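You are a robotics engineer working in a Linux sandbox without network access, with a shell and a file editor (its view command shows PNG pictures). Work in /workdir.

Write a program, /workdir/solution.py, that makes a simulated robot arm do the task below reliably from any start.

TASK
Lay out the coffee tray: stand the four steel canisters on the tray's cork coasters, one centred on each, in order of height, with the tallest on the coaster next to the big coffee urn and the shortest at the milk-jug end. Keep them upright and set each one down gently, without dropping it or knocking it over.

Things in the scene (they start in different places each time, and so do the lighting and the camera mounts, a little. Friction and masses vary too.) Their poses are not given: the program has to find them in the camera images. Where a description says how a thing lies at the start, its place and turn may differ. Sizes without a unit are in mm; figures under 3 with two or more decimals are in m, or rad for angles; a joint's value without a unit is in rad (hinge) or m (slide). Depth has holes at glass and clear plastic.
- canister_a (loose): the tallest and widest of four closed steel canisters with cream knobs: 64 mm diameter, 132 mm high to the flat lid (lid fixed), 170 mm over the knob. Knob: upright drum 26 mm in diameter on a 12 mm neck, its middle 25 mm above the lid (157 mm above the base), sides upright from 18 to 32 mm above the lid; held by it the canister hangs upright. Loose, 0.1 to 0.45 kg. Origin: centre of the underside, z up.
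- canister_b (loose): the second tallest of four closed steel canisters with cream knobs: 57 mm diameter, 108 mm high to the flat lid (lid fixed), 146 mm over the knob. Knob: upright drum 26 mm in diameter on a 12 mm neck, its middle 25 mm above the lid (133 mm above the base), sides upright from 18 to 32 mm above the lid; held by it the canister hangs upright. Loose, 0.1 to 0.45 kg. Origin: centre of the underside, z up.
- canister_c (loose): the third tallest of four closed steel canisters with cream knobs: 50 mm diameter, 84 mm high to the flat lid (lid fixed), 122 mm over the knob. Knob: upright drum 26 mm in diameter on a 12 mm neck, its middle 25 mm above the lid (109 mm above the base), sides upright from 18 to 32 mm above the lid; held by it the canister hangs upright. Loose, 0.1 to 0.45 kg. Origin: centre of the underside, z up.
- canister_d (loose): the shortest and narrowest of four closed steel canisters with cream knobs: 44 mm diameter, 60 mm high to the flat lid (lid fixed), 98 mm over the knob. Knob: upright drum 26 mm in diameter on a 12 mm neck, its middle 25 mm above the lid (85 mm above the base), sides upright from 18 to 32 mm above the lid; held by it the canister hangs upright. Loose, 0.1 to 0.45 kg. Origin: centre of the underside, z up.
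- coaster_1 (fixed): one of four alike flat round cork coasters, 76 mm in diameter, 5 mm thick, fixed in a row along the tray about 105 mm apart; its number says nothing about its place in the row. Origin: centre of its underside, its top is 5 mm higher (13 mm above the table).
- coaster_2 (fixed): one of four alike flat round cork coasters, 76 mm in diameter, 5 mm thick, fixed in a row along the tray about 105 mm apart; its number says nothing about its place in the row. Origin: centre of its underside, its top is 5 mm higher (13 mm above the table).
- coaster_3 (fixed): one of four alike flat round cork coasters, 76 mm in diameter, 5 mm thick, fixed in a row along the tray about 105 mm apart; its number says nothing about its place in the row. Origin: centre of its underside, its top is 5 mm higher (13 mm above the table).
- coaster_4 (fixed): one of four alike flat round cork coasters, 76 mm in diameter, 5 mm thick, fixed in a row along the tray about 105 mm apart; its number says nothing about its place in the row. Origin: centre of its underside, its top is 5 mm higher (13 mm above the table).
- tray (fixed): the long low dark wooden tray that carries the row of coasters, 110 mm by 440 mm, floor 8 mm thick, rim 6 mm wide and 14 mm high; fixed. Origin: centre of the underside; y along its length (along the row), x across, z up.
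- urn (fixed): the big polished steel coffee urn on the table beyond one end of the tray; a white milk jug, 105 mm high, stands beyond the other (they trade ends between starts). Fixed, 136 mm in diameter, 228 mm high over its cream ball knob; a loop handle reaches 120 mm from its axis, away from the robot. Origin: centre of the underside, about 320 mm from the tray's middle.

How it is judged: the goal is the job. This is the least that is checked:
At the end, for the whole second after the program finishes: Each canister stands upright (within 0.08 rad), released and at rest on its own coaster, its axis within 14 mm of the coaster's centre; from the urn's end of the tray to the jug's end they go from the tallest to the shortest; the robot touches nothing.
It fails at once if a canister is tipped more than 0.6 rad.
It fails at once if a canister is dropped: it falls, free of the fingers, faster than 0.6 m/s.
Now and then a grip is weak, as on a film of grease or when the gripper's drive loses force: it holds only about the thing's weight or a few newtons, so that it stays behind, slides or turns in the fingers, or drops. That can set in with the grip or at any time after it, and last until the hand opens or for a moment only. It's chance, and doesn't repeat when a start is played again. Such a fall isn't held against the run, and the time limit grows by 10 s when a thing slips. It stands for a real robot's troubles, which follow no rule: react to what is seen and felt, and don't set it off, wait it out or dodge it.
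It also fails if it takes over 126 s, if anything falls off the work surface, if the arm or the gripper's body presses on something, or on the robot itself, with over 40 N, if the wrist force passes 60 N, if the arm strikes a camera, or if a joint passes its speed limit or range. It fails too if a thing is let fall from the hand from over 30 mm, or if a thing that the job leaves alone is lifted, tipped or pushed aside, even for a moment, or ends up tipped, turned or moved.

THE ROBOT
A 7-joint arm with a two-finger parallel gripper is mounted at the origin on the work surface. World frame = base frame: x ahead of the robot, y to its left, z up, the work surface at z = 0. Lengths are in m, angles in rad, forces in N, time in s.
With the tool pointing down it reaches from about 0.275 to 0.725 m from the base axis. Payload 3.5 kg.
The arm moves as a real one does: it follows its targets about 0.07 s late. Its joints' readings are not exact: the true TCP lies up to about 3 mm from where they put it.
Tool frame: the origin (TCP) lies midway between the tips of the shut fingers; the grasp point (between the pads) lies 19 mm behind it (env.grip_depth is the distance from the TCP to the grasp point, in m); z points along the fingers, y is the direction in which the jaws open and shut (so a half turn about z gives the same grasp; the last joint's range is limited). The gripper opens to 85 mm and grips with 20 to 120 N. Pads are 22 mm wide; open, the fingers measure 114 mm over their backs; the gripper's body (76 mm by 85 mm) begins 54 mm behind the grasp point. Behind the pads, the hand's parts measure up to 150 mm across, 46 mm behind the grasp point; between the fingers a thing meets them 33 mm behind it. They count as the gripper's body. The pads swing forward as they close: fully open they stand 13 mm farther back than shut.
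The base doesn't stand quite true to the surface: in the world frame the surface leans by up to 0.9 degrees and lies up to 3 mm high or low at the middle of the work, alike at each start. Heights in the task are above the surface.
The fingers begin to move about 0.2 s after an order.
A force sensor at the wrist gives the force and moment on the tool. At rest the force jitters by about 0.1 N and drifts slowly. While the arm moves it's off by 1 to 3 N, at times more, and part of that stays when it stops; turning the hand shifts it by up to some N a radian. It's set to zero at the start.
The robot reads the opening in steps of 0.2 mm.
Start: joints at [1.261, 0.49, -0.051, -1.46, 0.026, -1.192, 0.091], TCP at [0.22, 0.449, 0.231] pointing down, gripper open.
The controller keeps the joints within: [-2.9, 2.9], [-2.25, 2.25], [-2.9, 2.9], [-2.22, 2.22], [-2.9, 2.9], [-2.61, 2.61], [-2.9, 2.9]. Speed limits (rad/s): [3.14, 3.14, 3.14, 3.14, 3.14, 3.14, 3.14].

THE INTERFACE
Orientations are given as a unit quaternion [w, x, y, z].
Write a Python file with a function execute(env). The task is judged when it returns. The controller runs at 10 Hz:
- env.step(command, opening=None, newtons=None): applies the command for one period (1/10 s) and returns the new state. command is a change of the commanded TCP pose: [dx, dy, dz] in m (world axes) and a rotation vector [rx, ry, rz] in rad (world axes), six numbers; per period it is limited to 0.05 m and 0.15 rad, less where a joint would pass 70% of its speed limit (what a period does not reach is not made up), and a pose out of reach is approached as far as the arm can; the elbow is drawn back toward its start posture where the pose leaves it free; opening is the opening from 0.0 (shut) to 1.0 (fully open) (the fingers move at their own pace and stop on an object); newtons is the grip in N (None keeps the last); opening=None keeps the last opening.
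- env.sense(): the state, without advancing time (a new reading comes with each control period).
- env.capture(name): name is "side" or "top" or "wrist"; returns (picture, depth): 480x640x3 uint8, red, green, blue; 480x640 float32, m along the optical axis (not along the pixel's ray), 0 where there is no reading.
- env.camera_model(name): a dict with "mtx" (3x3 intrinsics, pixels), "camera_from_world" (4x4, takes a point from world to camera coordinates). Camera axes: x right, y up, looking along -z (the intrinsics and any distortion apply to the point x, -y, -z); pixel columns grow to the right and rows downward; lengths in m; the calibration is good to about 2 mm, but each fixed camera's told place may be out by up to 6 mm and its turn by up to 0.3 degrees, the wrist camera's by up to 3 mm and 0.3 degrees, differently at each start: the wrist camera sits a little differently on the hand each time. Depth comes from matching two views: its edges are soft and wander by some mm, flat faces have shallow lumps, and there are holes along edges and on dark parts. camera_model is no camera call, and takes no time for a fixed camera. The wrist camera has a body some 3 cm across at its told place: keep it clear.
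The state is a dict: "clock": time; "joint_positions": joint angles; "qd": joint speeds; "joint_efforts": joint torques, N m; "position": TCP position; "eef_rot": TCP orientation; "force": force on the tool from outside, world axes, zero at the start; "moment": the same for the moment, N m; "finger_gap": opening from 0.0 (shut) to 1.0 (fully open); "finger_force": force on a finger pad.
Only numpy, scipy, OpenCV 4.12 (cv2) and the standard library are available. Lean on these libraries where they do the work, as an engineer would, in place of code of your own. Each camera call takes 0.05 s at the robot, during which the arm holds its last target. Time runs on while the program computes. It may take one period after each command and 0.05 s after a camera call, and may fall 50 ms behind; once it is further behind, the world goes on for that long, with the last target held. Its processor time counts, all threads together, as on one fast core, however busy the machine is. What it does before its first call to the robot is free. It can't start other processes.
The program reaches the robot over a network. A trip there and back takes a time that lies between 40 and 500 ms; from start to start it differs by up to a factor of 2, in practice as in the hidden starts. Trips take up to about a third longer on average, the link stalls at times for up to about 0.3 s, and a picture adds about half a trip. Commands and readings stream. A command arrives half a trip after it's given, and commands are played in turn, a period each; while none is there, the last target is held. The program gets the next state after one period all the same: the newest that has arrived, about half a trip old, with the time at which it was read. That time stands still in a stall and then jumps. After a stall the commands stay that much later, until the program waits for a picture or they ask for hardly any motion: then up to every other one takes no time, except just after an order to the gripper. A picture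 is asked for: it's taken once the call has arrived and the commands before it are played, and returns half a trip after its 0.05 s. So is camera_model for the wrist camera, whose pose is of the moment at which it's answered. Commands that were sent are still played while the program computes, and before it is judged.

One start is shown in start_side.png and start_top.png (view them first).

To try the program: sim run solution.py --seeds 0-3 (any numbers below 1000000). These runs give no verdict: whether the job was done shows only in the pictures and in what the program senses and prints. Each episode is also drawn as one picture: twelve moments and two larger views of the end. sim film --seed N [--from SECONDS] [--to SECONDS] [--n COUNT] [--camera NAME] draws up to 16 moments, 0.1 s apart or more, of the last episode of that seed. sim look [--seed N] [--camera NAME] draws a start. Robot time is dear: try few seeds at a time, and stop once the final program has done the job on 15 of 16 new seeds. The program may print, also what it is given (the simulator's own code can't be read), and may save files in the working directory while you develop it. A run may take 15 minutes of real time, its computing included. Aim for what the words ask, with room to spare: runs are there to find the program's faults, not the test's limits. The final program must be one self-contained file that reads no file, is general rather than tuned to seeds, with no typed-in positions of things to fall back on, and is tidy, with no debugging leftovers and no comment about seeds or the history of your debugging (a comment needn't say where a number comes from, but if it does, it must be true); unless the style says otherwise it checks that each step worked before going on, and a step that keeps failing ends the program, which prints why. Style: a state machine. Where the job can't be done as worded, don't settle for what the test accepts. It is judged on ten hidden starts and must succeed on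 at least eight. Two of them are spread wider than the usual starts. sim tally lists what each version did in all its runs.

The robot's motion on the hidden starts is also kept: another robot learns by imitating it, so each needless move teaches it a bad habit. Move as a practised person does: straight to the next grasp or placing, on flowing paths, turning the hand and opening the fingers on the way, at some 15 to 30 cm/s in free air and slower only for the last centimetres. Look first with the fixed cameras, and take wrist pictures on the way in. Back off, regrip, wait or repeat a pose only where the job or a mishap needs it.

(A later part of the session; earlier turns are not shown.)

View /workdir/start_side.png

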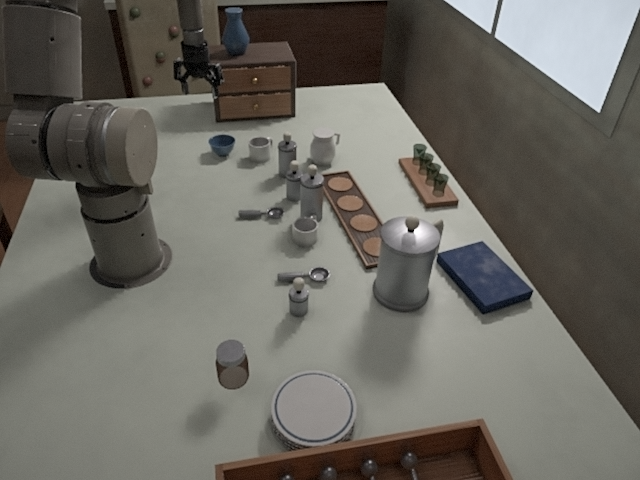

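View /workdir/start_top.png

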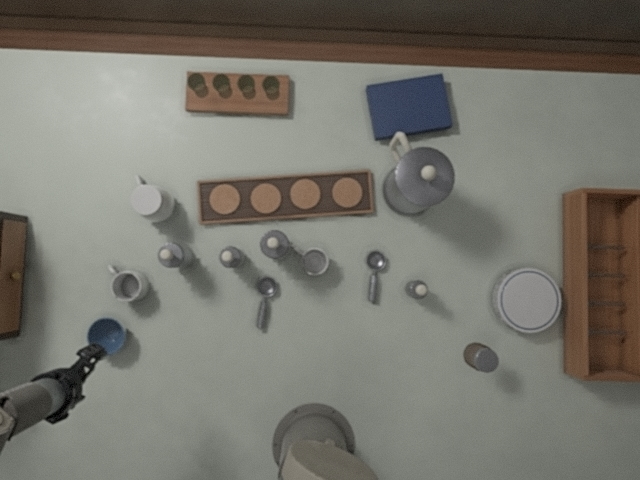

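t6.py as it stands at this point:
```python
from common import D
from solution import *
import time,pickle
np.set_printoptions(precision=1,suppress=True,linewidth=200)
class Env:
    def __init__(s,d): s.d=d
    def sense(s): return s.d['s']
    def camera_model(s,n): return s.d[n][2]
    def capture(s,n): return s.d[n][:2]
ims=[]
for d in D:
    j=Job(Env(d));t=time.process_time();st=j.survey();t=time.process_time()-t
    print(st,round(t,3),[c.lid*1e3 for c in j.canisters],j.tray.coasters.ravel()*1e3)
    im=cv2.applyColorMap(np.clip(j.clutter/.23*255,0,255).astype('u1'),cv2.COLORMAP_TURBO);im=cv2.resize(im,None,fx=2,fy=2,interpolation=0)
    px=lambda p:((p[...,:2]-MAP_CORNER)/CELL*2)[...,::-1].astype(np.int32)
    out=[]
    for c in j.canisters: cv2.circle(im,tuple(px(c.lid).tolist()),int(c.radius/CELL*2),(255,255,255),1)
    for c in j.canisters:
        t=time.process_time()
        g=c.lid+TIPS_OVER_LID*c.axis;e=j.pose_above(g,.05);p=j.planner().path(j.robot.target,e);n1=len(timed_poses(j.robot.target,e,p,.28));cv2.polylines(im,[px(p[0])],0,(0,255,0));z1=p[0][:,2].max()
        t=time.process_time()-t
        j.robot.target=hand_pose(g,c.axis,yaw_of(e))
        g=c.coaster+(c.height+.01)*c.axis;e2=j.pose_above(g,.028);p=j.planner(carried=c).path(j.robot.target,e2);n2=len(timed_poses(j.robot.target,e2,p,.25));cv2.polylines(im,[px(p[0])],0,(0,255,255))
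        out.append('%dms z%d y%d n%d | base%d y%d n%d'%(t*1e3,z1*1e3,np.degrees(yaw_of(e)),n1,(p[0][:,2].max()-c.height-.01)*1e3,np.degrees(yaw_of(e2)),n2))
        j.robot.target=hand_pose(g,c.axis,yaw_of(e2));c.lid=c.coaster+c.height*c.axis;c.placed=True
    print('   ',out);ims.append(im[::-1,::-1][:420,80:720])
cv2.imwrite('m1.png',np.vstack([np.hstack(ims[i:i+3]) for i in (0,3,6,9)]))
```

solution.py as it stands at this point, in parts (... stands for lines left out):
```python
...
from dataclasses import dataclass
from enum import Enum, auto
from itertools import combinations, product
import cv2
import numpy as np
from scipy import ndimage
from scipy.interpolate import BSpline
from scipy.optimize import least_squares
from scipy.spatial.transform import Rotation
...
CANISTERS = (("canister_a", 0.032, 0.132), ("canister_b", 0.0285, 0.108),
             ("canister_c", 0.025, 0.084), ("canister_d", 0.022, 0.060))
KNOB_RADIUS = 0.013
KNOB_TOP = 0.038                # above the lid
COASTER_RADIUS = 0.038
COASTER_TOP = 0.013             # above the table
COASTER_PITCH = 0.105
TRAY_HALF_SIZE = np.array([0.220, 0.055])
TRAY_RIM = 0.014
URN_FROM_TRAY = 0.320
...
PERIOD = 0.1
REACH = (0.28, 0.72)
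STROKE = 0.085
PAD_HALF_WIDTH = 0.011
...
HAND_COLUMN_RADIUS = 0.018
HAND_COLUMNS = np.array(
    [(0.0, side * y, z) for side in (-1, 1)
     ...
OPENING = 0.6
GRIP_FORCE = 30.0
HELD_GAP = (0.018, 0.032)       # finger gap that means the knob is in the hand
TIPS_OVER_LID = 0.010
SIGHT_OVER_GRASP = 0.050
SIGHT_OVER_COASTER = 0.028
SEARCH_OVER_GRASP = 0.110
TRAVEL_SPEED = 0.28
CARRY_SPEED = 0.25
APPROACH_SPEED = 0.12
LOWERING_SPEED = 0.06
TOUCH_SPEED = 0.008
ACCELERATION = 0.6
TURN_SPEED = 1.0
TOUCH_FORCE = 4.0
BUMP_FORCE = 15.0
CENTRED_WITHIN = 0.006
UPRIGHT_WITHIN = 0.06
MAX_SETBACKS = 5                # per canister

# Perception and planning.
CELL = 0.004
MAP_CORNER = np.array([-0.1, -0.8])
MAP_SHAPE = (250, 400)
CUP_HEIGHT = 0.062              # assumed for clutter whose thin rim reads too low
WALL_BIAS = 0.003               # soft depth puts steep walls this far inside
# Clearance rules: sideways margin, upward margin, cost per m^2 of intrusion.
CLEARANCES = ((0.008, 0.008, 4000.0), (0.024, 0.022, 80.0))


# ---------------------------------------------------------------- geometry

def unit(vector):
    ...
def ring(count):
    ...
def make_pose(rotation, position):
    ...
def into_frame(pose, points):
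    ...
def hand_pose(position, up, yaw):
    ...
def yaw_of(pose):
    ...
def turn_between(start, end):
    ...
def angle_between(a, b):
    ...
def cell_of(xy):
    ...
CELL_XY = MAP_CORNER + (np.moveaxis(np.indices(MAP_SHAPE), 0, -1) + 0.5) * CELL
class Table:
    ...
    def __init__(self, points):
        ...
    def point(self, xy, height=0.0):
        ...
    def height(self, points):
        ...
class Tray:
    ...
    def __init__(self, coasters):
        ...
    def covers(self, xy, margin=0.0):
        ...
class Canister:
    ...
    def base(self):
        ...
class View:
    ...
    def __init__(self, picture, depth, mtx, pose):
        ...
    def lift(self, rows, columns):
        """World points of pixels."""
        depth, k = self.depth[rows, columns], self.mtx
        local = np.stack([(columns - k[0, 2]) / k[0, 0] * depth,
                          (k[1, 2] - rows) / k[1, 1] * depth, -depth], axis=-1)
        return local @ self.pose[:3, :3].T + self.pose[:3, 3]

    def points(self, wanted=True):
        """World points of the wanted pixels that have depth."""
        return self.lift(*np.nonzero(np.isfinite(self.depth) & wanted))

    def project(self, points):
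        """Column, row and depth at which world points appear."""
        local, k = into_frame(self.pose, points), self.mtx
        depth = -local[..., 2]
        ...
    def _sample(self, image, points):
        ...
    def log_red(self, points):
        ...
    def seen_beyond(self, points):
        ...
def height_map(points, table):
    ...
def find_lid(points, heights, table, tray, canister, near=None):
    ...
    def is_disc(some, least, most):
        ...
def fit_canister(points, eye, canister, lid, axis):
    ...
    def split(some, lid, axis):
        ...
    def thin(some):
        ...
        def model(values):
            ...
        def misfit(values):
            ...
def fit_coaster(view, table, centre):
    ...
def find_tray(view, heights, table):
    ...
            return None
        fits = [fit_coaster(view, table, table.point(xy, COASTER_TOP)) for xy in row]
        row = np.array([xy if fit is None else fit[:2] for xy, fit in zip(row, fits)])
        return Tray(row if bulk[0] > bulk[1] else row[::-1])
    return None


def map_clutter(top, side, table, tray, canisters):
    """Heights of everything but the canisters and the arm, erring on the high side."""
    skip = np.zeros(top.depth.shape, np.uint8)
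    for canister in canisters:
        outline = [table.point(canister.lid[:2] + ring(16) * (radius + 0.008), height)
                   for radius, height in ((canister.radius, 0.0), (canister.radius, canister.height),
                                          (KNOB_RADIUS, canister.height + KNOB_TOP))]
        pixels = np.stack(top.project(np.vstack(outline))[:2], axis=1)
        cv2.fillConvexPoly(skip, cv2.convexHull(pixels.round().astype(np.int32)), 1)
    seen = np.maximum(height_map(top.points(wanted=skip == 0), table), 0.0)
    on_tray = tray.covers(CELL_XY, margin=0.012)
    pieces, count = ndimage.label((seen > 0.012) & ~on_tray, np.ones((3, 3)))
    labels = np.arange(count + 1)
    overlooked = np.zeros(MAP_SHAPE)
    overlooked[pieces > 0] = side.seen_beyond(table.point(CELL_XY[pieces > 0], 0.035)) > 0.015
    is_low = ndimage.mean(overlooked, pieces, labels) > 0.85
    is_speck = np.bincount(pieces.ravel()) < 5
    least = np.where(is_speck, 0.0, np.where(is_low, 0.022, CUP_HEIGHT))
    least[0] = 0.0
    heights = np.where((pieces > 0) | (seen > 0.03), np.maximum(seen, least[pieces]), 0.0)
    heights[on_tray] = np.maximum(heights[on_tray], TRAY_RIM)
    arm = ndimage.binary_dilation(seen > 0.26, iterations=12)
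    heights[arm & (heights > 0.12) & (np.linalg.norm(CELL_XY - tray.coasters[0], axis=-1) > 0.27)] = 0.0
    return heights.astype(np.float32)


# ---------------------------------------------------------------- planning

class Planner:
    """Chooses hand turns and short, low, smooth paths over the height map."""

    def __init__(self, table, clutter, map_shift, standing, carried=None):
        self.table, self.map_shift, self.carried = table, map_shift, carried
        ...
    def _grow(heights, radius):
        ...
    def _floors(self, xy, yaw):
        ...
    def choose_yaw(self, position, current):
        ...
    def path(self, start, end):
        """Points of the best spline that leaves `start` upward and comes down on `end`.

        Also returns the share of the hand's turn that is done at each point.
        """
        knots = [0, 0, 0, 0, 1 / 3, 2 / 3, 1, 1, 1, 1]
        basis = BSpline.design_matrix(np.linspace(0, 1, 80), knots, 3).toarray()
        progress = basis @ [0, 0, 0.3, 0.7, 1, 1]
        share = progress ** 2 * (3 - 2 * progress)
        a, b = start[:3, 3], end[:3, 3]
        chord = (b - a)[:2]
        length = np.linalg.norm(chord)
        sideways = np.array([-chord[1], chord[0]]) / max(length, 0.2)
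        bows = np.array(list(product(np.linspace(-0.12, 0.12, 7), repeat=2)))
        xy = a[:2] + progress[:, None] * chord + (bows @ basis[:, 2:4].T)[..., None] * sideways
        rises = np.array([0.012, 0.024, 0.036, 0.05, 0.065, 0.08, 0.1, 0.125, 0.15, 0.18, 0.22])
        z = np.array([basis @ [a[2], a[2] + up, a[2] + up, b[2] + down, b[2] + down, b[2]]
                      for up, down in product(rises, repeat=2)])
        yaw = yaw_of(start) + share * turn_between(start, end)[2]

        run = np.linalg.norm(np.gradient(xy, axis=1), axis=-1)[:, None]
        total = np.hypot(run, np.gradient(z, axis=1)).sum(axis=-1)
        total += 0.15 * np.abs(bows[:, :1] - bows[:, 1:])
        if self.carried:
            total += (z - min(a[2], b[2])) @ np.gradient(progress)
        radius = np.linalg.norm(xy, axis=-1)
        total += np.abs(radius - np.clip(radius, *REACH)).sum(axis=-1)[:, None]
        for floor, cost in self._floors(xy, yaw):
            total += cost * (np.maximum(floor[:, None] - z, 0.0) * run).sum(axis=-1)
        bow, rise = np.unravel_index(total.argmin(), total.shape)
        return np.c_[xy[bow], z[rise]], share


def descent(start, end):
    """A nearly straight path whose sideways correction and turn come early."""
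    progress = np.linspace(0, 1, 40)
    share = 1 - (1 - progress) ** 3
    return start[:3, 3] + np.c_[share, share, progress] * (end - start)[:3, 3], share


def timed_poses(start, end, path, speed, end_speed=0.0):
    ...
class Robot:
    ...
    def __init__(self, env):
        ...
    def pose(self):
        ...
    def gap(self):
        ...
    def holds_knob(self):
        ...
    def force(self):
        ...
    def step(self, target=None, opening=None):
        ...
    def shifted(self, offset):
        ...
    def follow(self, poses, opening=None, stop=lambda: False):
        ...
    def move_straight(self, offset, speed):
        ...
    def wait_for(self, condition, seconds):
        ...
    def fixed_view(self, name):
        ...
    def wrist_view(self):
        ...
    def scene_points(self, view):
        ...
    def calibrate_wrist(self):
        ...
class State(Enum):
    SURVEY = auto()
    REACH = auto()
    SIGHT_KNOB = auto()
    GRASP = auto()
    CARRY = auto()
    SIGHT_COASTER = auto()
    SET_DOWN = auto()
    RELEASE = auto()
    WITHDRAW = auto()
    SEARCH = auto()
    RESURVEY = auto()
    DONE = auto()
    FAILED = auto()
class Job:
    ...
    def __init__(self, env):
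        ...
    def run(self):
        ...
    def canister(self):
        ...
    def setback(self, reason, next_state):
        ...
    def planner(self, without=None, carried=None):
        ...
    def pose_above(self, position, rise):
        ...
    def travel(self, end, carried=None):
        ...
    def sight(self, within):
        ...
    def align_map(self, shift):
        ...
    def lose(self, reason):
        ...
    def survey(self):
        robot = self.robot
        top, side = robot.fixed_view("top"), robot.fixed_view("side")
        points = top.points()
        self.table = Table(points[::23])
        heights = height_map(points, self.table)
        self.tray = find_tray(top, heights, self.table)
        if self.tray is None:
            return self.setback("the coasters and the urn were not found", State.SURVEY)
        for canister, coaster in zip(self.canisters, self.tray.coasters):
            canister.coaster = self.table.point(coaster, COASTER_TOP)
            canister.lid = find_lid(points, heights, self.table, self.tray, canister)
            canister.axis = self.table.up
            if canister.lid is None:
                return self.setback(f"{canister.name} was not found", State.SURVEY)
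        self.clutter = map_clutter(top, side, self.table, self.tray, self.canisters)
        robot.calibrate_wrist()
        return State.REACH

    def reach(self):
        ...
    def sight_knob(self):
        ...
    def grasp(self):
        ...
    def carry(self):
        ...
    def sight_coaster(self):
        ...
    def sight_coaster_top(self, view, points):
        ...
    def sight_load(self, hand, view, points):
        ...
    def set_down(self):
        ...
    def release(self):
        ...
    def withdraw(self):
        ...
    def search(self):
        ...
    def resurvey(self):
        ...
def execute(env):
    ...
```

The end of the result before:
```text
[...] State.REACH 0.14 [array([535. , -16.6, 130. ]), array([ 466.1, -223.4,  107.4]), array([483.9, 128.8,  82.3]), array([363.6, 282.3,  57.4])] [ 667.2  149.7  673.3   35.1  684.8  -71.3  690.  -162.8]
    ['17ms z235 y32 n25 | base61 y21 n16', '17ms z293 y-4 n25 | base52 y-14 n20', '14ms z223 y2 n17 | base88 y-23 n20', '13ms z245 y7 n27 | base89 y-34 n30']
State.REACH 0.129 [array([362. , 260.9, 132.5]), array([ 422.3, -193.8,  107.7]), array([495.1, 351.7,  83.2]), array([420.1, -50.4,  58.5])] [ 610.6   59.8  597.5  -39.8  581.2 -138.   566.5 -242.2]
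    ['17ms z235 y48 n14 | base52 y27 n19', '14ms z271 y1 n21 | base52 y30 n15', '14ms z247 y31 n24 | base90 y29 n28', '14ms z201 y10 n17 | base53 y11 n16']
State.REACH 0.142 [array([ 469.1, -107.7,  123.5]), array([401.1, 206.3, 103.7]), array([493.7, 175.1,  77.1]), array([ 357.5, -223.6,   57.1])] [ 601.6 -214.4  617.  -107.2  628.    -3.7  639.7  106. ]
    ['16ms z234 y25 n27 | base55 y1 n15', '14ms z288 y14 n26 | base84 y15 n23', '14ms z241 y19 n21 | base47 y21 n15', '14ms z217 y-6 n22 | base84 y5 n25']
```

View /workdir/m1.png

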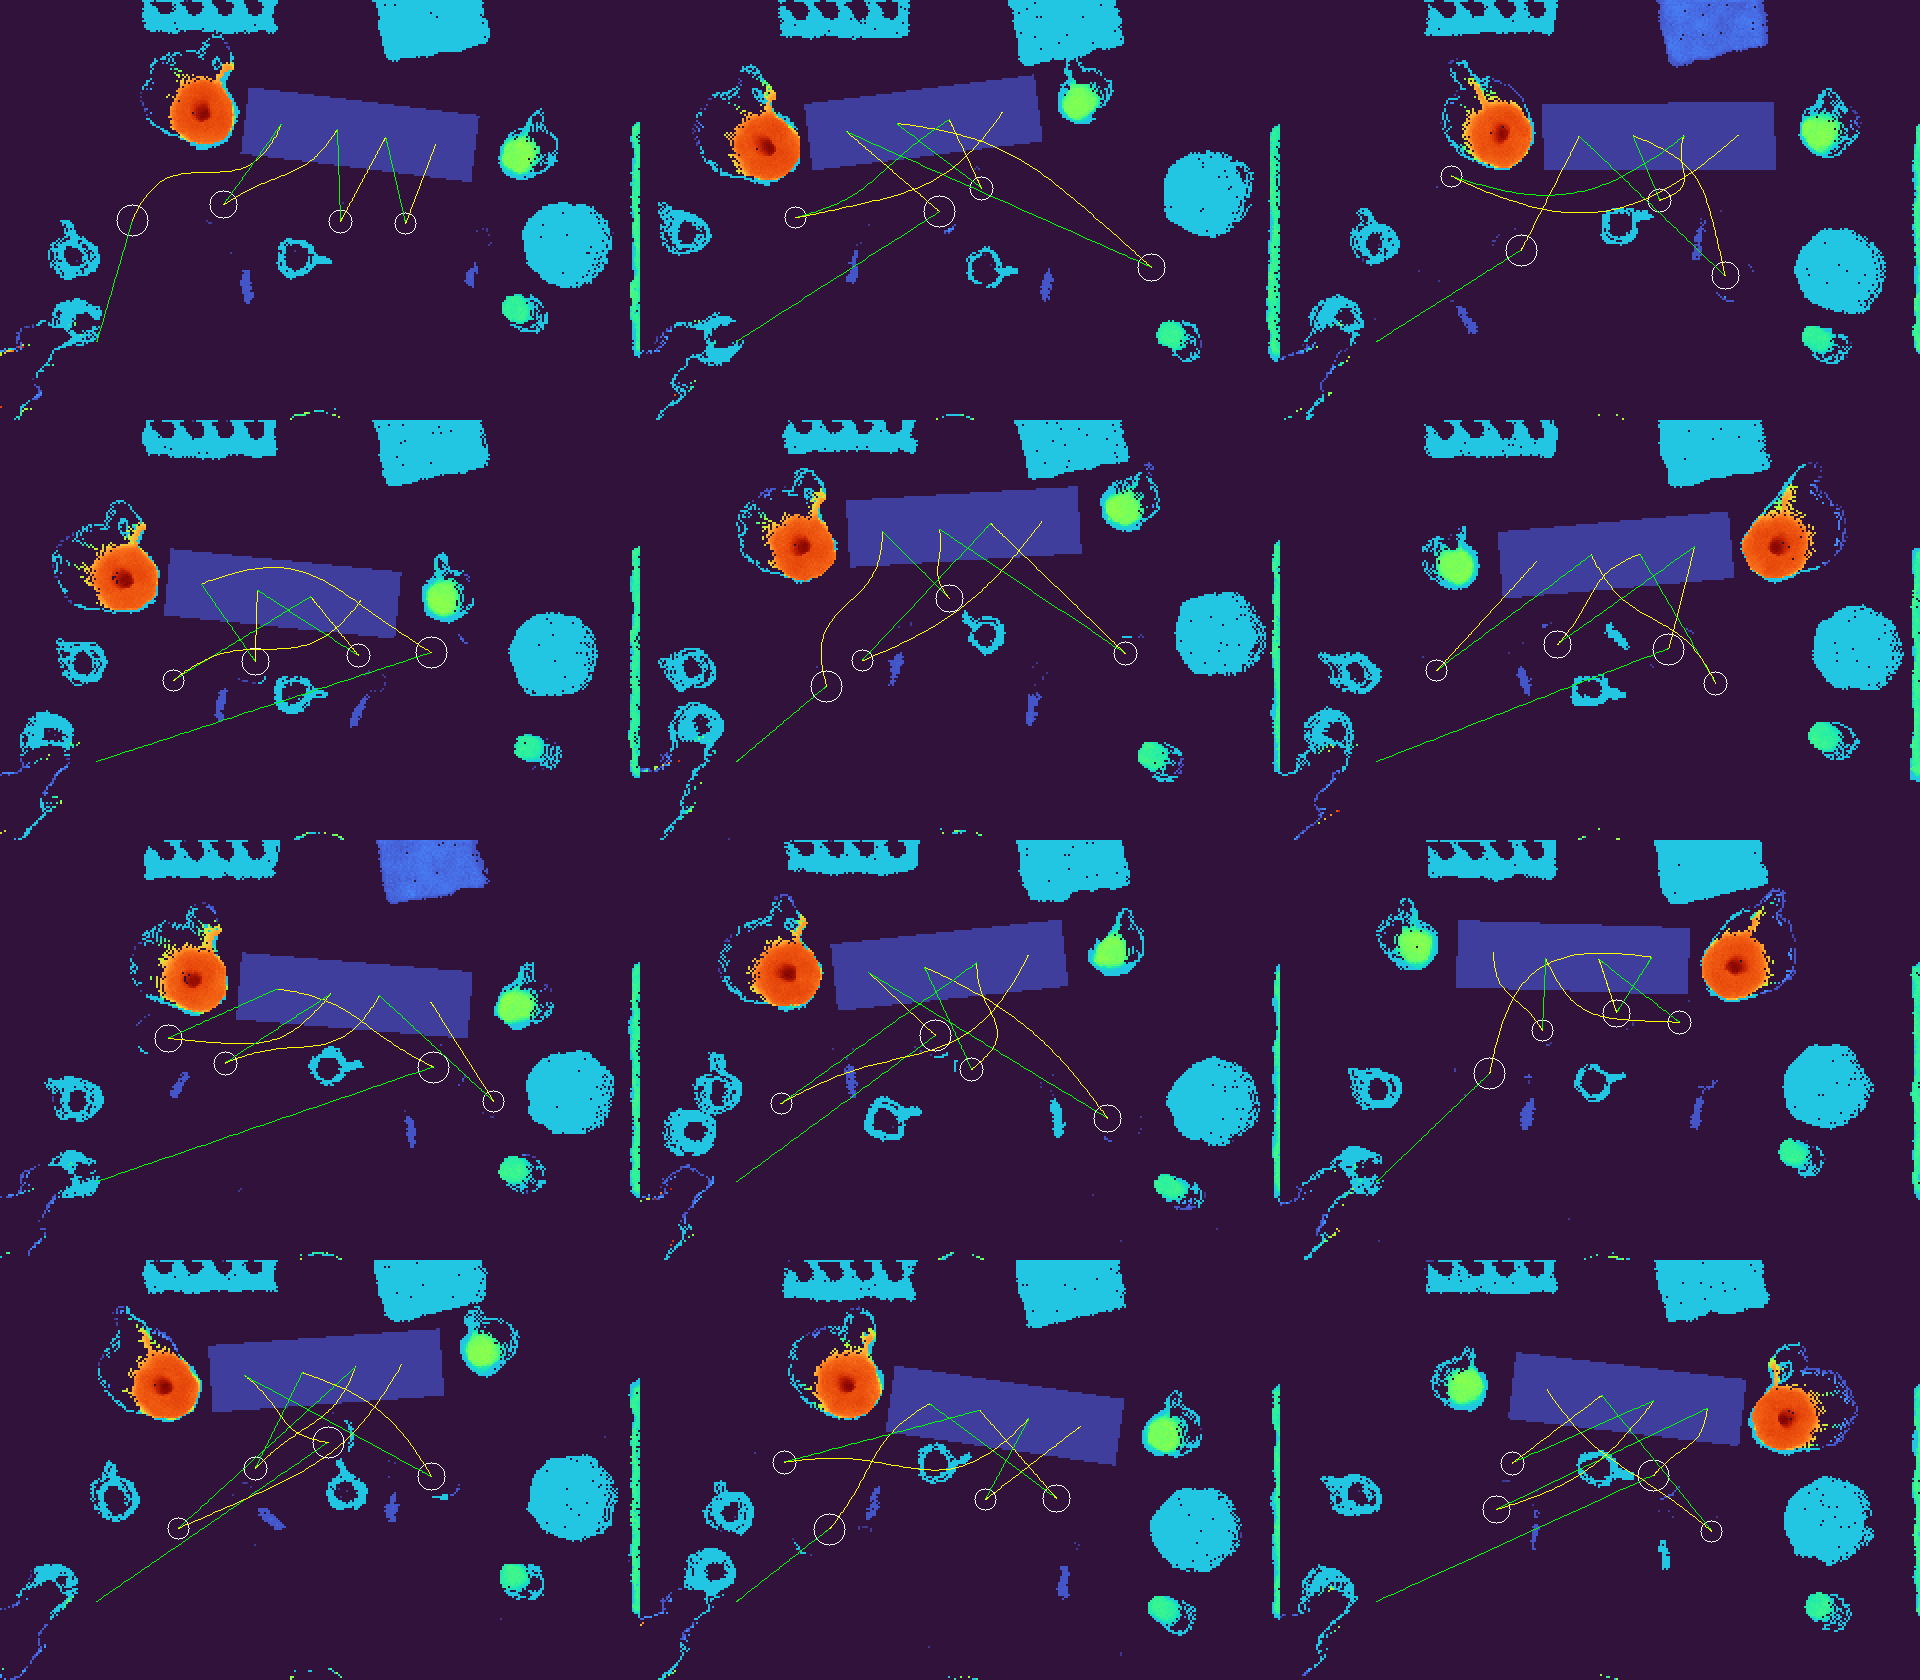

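```bash
cd /workdir; python3 - <<'E'
s=open('solution.py').read()
a=s.index('def map_clutter');b=s.index('# ---------------------------------------------------------------- planning')
s=s[:a]+'''def map_clutter(top, side, table, tray, canisters, hand):
    """Heights of everything but the canisters and the arm, erring on the high side."""
    points = top.lift(*np.indices(top.depth.shape))
    on_hand = (np.linalg.norm(points[..., :2] - hand[:2], axis=-1) < 0.09) & (points[..., 2] > hand[2] - 0.03)
    skip = cv2.dilate((on_hand | (points[..., 2] > 0.26)).astype(np.uint8), np.ones((17, 17), np.uint8))
    for canister in canisters:
        outline = [table.point(canister.lid[:2] + ring(16) * (radius + 0.010), height)
                   for radius, height in ((canister.radius, 0.0), (canister.radius, canister.height),
                                          (KNOB_RADIUS, canister.height + KNOB_TOP))]
        pixels = np.stack(top.project(np.vstack(outline))[:2], axis=1)
        cv2.fillConvexPoly(skip, cv2.convexHull(pixels.round().astype(np.int32)), 1)
    seen = height_map(points[(skip == 0) & np.isfinite(top.depth)], table)

    # From above, cups and flat things read alike; the side camera sees over the flat ones.
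    on_tray = tray.covers(CELL_XY, margin=0.012)
    raised = (seen > 0.012) & ~on_tray
    pieces, count = ndimage.label(ndimage.binary_dilation(raised), np.ones((3, 3)))
    piece = pieces[raised]
    seen_over = side.seen_beyond(table.point(CELL_XY[raised], 0.035)) > 0.015
    cells = np.bincount(piece, minlength=count + 1)
    flat = (cells < 25) | (np.bincount(piece, seen_over, minlength=count + 1) > 0.85 * cells)
    heights = np.where(seen > 0.03, seen, TRAY_RIM * on_tray)
    heights[raised] = np.maximum(seen[raised], np.where(flat, FLAT_HEIGHT, CUP_HEIGHT)[piece])
    return heights.astype(np.float32)


'''+s[b:]
s=s.replace("self.tray, self.canisters)\n        robot.calibrate","self.tray, self.canisters, robot.pose[:3, 3])\n        robot.calibrate")
s=s.replace("WALL_BIAS =","FLAT_HEIGHT = 0.022             # assumed for flat clutter\nWALL_BIAS =",1)
s=s.replace('''    def points(self, wanted=True):
        """World points of the wanted pixels that have depth."""
        return self.lift(*np.nonzero(np.isfinite(self.depth) & wanted))''','''    def points(self):
        """World points of all pixels that have depth."""
        return self.lift(*np.nonzero(np.isfinite(self.depth)))''')
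a=s.index('        knots = [0, 0');b=s.index('def descent')
s=s[:a]+'''        knots = np.r_[0, 0, 0, np.linspace(0, 1, 6), 1, 1, 1]
        basis = BSpline.design_matrix(np.linspace(0, 1, 80), knots, 3).toarray()
        a, b = start[:3, 3], end[:3, 3]
        chord = (b - a)[:2]
        sideways = np.array([-chord[1], chord[0]]) / max(np.linalg.norm(chord), 0.2)

        # Routes in plan: bowed to either side, with a rounded or a steep start and end.
        offsets = np.linspace(-0.105, 0.105, 7)
        ahead, aside = np.moveaxis(np.array([
            ([0, 0, 0.12 * early, 0.33, 0.67, 1 - 0.12 * late, 1, 1],
             [0, 0, 0.45 * early * first, first, second, 0.45 * late * second, 0, 0])
            for early, late in ((1, 1), (0, 1), (0, 0)) for first, second in product(offsets, repeat=2)
        ]) @ basis.T, 1, 0)
        xy = a[:2] + ahead[..., None] * chord + aside[..., None] * sideways
        share = ahead ** 2 * (3 - 2 * ahead)
        yaw = yaw_of(start) + share * turn_between(start, end)[2]

        # Height profiles: a rise after the start and another before the end.
        rises = (0.012, 0.024, 0.036, 0.05, 0.065, 0.08, 0.1, 0.125, 0.15, 0.18, 0.22)
        z = np.array([np.r_[a[2], a[2] + 0.6 * up, np.linspace(a[2] + up, b[2] + down, 4),
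                            b[2] + 0.6 * down, b[2]]
                      for up, down in product(rises, repeat=2)]) @ basis.T

        run = np.linalg.norm(np.gradient(xy, axis=1), axis=-1)
        total = np.hypot(run[:, None], np.gradient(z, axis=1)).sum(axis=-1)
        radius = np.linalg.norm(xy, axis=-1)
        total += np.abs(radius - np.clip(radius, *REACH)).sum(axis=-1, keepdims=True)
        if self.carried:
            total += 0.7 * np.gradient(ahead, axis=1) @ z.T
        under_way = np.minimum(np.linalg.norm(xy - a[:2], axis=-1),
                               np.linalg.norm(xy - b[:2], axis=-1)) > 0.003
        for floor, cost in self._floors(xy, yaw):
            total += cost * np.einsum("rhs,rs->rh", np.maximum(floor[:, None] - z, 0.0), run * under_way)
        route, profile = np.unravel_index(total.argmin(), total.shape)
        return np.c_[xy[route], z[profile]], share[route]


'''+s[b:]
open('solution.py','w').write(s)
t=open('t6.py').read()
t=t.replace("    print(st,round(t,3),[c.lid*1e3 for c in j.canisters],j.tray.coasters.ravel()*1e3)","    print(st,round(t,3),end='')")
t=t.replace("class Env","""def viol(pl,p,s,e):
    yaw=yaw_of(s)+p[1]*turn_between(s,e)[2];xy=p[0][:,:2];m=np.minimum(np.linalg.norm(xy-xy[0],axis=1),np.linalg.norm(xy-xy[-1],axis=1))>.005
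    f=next(pl._floors(xy,yaw))[0];return (f-p[0][:,2])[m].max()*1e3
class Env""")
t=t.replace("z1=p[0][:,2].max()","z1=p[0][:,2].max();v1=viol(j.planner(),p,j.robot.target,e)")
t=t.replace("        out.append(","        v2=viol(j.planner(carried=c),p,j.robot.target,e2)\n        out.append('v%d,%d '%(v1,v2)+")
open('t6.py','w').write(t)
E
OMP_NUM_THREADS=1 OPENBLAS_NUM_THREADS=1 python3 t6.py
cat > mkdbg.sh <<'E'
cat solution.py > dbg.py; cat >> dbg.py <<'X'


_fc, _fco = fit_canister, fit_coaster
def execute(env):
    import pickle, hashlib
    global fit_canister, fit_coaster
    log=[]; pics=[]; cur=['init']
    class E:
        def __getattr__(s,n): return getattr(env,n)
        def step(s,c,**k):
            r=env.step(c,**k); log.append((cur[0],np.array(c),k,r)); return r
        def capture(s,n):
            r=env.capture(n); pics.append((cur[0],n,r,env.sense())); return r
    fits=[]
    def fit_canister(p,e,c,l,a):
        r=_fc(p,e,c,l,a); fits.append((len(pics)-1,c.name,c.radius,c.height,r if r is None else (r[0].copy(),r[1].copy())))
        print('   %s %s'%(cur[0],c.name[-1]), None if r is None else 'd=%s tilt=%.3f'%(np.round((r[0]-l)*1e3,1),angle_between(r[1],j.table.up)), 'tool', None if r is None else np.round(into_frame(j.robot.pose,r[0]+KNOB_TOP*r[1])*1e3,1)); return r
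    def fit_coaster(v,t,c):
        r=_fco(v,t,c)
        if cur[0]!='survey': print('   coaster', None if r is None else np.round((r-c)*1e3,1)); fits.append((len(pics)-1,'co',.038,0,None if r is None else (r.copy(),t.up)))
        return r
    j=Job(E())
    for st in State:
        n=st.name.lower()
        if hasattr(j,n):
            def wrap(f,n):
                def g():
                    cur[0]=n; r=f()
                    if n=='set_down': print('   touch %.1f mm, F %.1f, t %.1f'%((j.robot.pose-j.goal)[2,3]*1e3,j.robot.force[2],j.robot.state['clock']))
                    return r
                return g
            setattr(j,n,wrap(getattr(j,n),n))
    try: j.run()
    finally:
        h=hashlib.md5(env.camera_model('top')['camera_from_world'].tobytes()).hexdigest()[:6]; print(h)
        pickle.dump((log,pics,fits,j.robot.wrist_mount,j.robot.wrist_mtx,env.camera_model('top'),env.camera_model('side')),open(f'/workdir/data/r_{h}.pkl','wb'))
X
E
sh mkdbg.sh; sim run dbg.py --seeds 0
```

View /workdir/m1.png

```text
State.REACH 0.185    ['v-20,-51 41ms z234 y52 n15 | base183 y28 n28', 'v-17,-10 37ms z214 y25 n16 | base51 y9 n17', 'v-17,-10 38ms z190 y3 n15 | base51 y26 n14', 'v-17,-7 37ms z166 y5 n15 | base52 y17 n12']
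State.REACH 0.163    ['v-18,-18 33ms z234 y34 n23 | base46 y28 n17', 'v-8,-5 34ms z208 y-7 n32 | base44 y-32 n30', 'v-15,-12 34ms z183 y-17 n16 | base45 y-23 n12', 'v-11,-8 34ms z159 y-29 n22 | base64 y-20 n26']
State.REACH 0.141    ['v-19,-9 36ms z234 y43 n18 | base54 y25 n16', 'v-11,-15 35ms z217 y-5 n22 | base57 y-27 n21', 'v-13,-17 35ms z193 y-22 n14 | base56 y-32 n13', 'v-2,-38 34ms z202 y-14 n26 | base142 y-19 n35']
State.REACH 0.167    ['v-18,-23 35ms z234 y20 n30 | base93 y22 n28', 'v-16,-16 37ms z215 y21 n16 | base53 y16 n13', 'v-15,-10 36ms z191 y2 n17 | base54 y10 n13', 'v-13,-8 34ms z168 y24 n20 | base53 y30 n23']
State.REACH 0.147    ['v-20,-6 35ms z234 y48 n14 | base49 y30 n20', 'v-16,-16 34ms z211 y15 n16 | base50 y24 n13', 'v-11,-6 35ms z188 y-7 n24 | base49 y-22 n21', 'v-11,-21 36ms z164 y0 n22 | base72 y-21 n26']
State.REACH 0.161    ['v-18,-10 35ms z234 y21 n28 | base46 y0 n15', 'v-13,-8 35ms z209 y6 n20 | base46 y-15 n16', 'v-13,-7 36ms z185 y-23 n19 | base46 y-41 n22', 'v-11,-9 36ms z160 y0 n22 | base45 y-1 n18']
State.REACH 0.157    ['v-18,-11 35ms z234 y20 n31 | base59 y12 n20', 'v-15,-19 38ms z219 y-3 n18 | base167 y23 n26', 'v-15,-13 37ms z196 y22 n18 | base95 y40 n22', 'v-13,-10 36ms z173 y0 n19 | base58 y-29 n16']
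State.REACH 0.157    ['v-18,-15 41ms z234 y35 n23 | base48 y24 n14', 'v-8,-11 37ms z211 y-6 n28 | base52 y-15 n25', 'v-15,-11 37ms z187 y-7 n17 | base51 y-28 n16', 'v-8,-7 35ms z162 y9 n26 | base70 y-20 n30']
State.REACH 0.142    ['v-19,-14 35ms z234 y44 n17 | base63 y16 n25', 'v-13,-8 35ms z216 y5 n14 | base53 y38 n13', 'v-15,-11 35ms z191 y9 n16 | base54 y22 n19', 'v-18,-12 35ms z167 y16 n14 | base52 y17 n14']
State.REACH 0.162    ['v-18,-25 37ms z234 y32 n25 | base51 y21 n16', 'v-11,-16 36ms z212 y-4 n23 | base51 y-14 n20', 'v-15,-8 36ms z188 y2 n16 | base59 y-23 n18', 'v-11,-12 35ms z164 y7 n25 | base71 y-34 n31']
State.REACH 0.144    ['v-20,-18 37ms z234 y48 n14 | base52 y27 n20', 'v-13,-7 38ms z213 y1 n20 | base51 y30 n15', 'v-11,-13 36ms z189 y31 n23 | base89 y29 n29', 'v-16,-6 35ms z165 y10 n15 | base52 y11 n15']
State.REACH 0.154    ['v-18,-16 34ms z233 y25 n27 | base45 y1 n14', 'v-11,-12 34ms z207 y14 n25 | base83 y15 n23', 'v-13,-18 35ms z183 y19 n19 | base45 y21 n16', 'v-11,-13 35ms z160 y-6 n21 | base83 y5 n25']
seed 0: ran (27.95 s, 0.42 s of it while the program computed)
  peaks (forces smoothed over 0.04 s; joint_speed as a share of its limit): {'wrist_N': 26.71, 'joint_speed': 0.32}
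  printed:
       sight_knob a d=[-0.8 -0.7 -0.5] tilt=0.011 tool [-3.7 -3.1 30.8]
       coaster [-4.3 -2.7  0.1]
       sight_coaster a d=[-0.6 -0.4 -0.1] tilt=0.003 tool [ -0.6   0.3 -29.5]
       touch 4.2 mm, F 13.8, t 7.1
       release a d=[-0.   0.5  3.2] tilt=0.005 tool [  0.3  -0.4 -32.7]
       sight_knob b d=[-1.2 -0.6 -0.2] tilt=0.012 tool [-2.2 -0.5 29.9]
       coaster [-4.3 -2.4  0.1]
       sight_coaster b d=[ 1.5  0.8 -0. ] tilt=0.018 tool [  1.4   0.4 -30.1]
       touch 1.5 mm, F 6.1, t 13.2
       release b d=[-0.7  1.7  1.3] tilt=0.007 tool [  1.7  -1.2 -31.6]
       sight_knob c d=[-1.5 -0.2 -0.6] tilt=0.010 tool [-5.2  2.5 28.3]
       coaster [-3.5 -1.7  0. ]
       sight_coaster c d=[ 0.4  0.6 -0.3] tilt=0.016 tool [  0.5   0.3 -30.1]
       touch 1.1 mm, F 4.1, t 19.1
       release c d=[-0.7  0.1  1.1] tilt=0.012 tool [  0.2   0.3 -31.8]
       sight_knob d d=[-1.1 -0.3 -0.5] tilt=0.021 tool [-1.9  1.2 29.3]
       coaster [-3.2 -2.5  0. ]
       sight_coaster d d=[ 0.5  0.7 -0.1] tilt=0.025 tool [  0.8   0.4 -27.2]
       touch 0.8 mm, F 9.3, t 25.1
       release d d=[-0.3  0.7  0.9] tilt=0.016 tool [  0.6  -0.4 -30.8]
    Done: all four canisters stand on their coasters.
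    6e1f46
seed 0 drawn, picture: /workdir/pics/film_14_0.png
1 run
```

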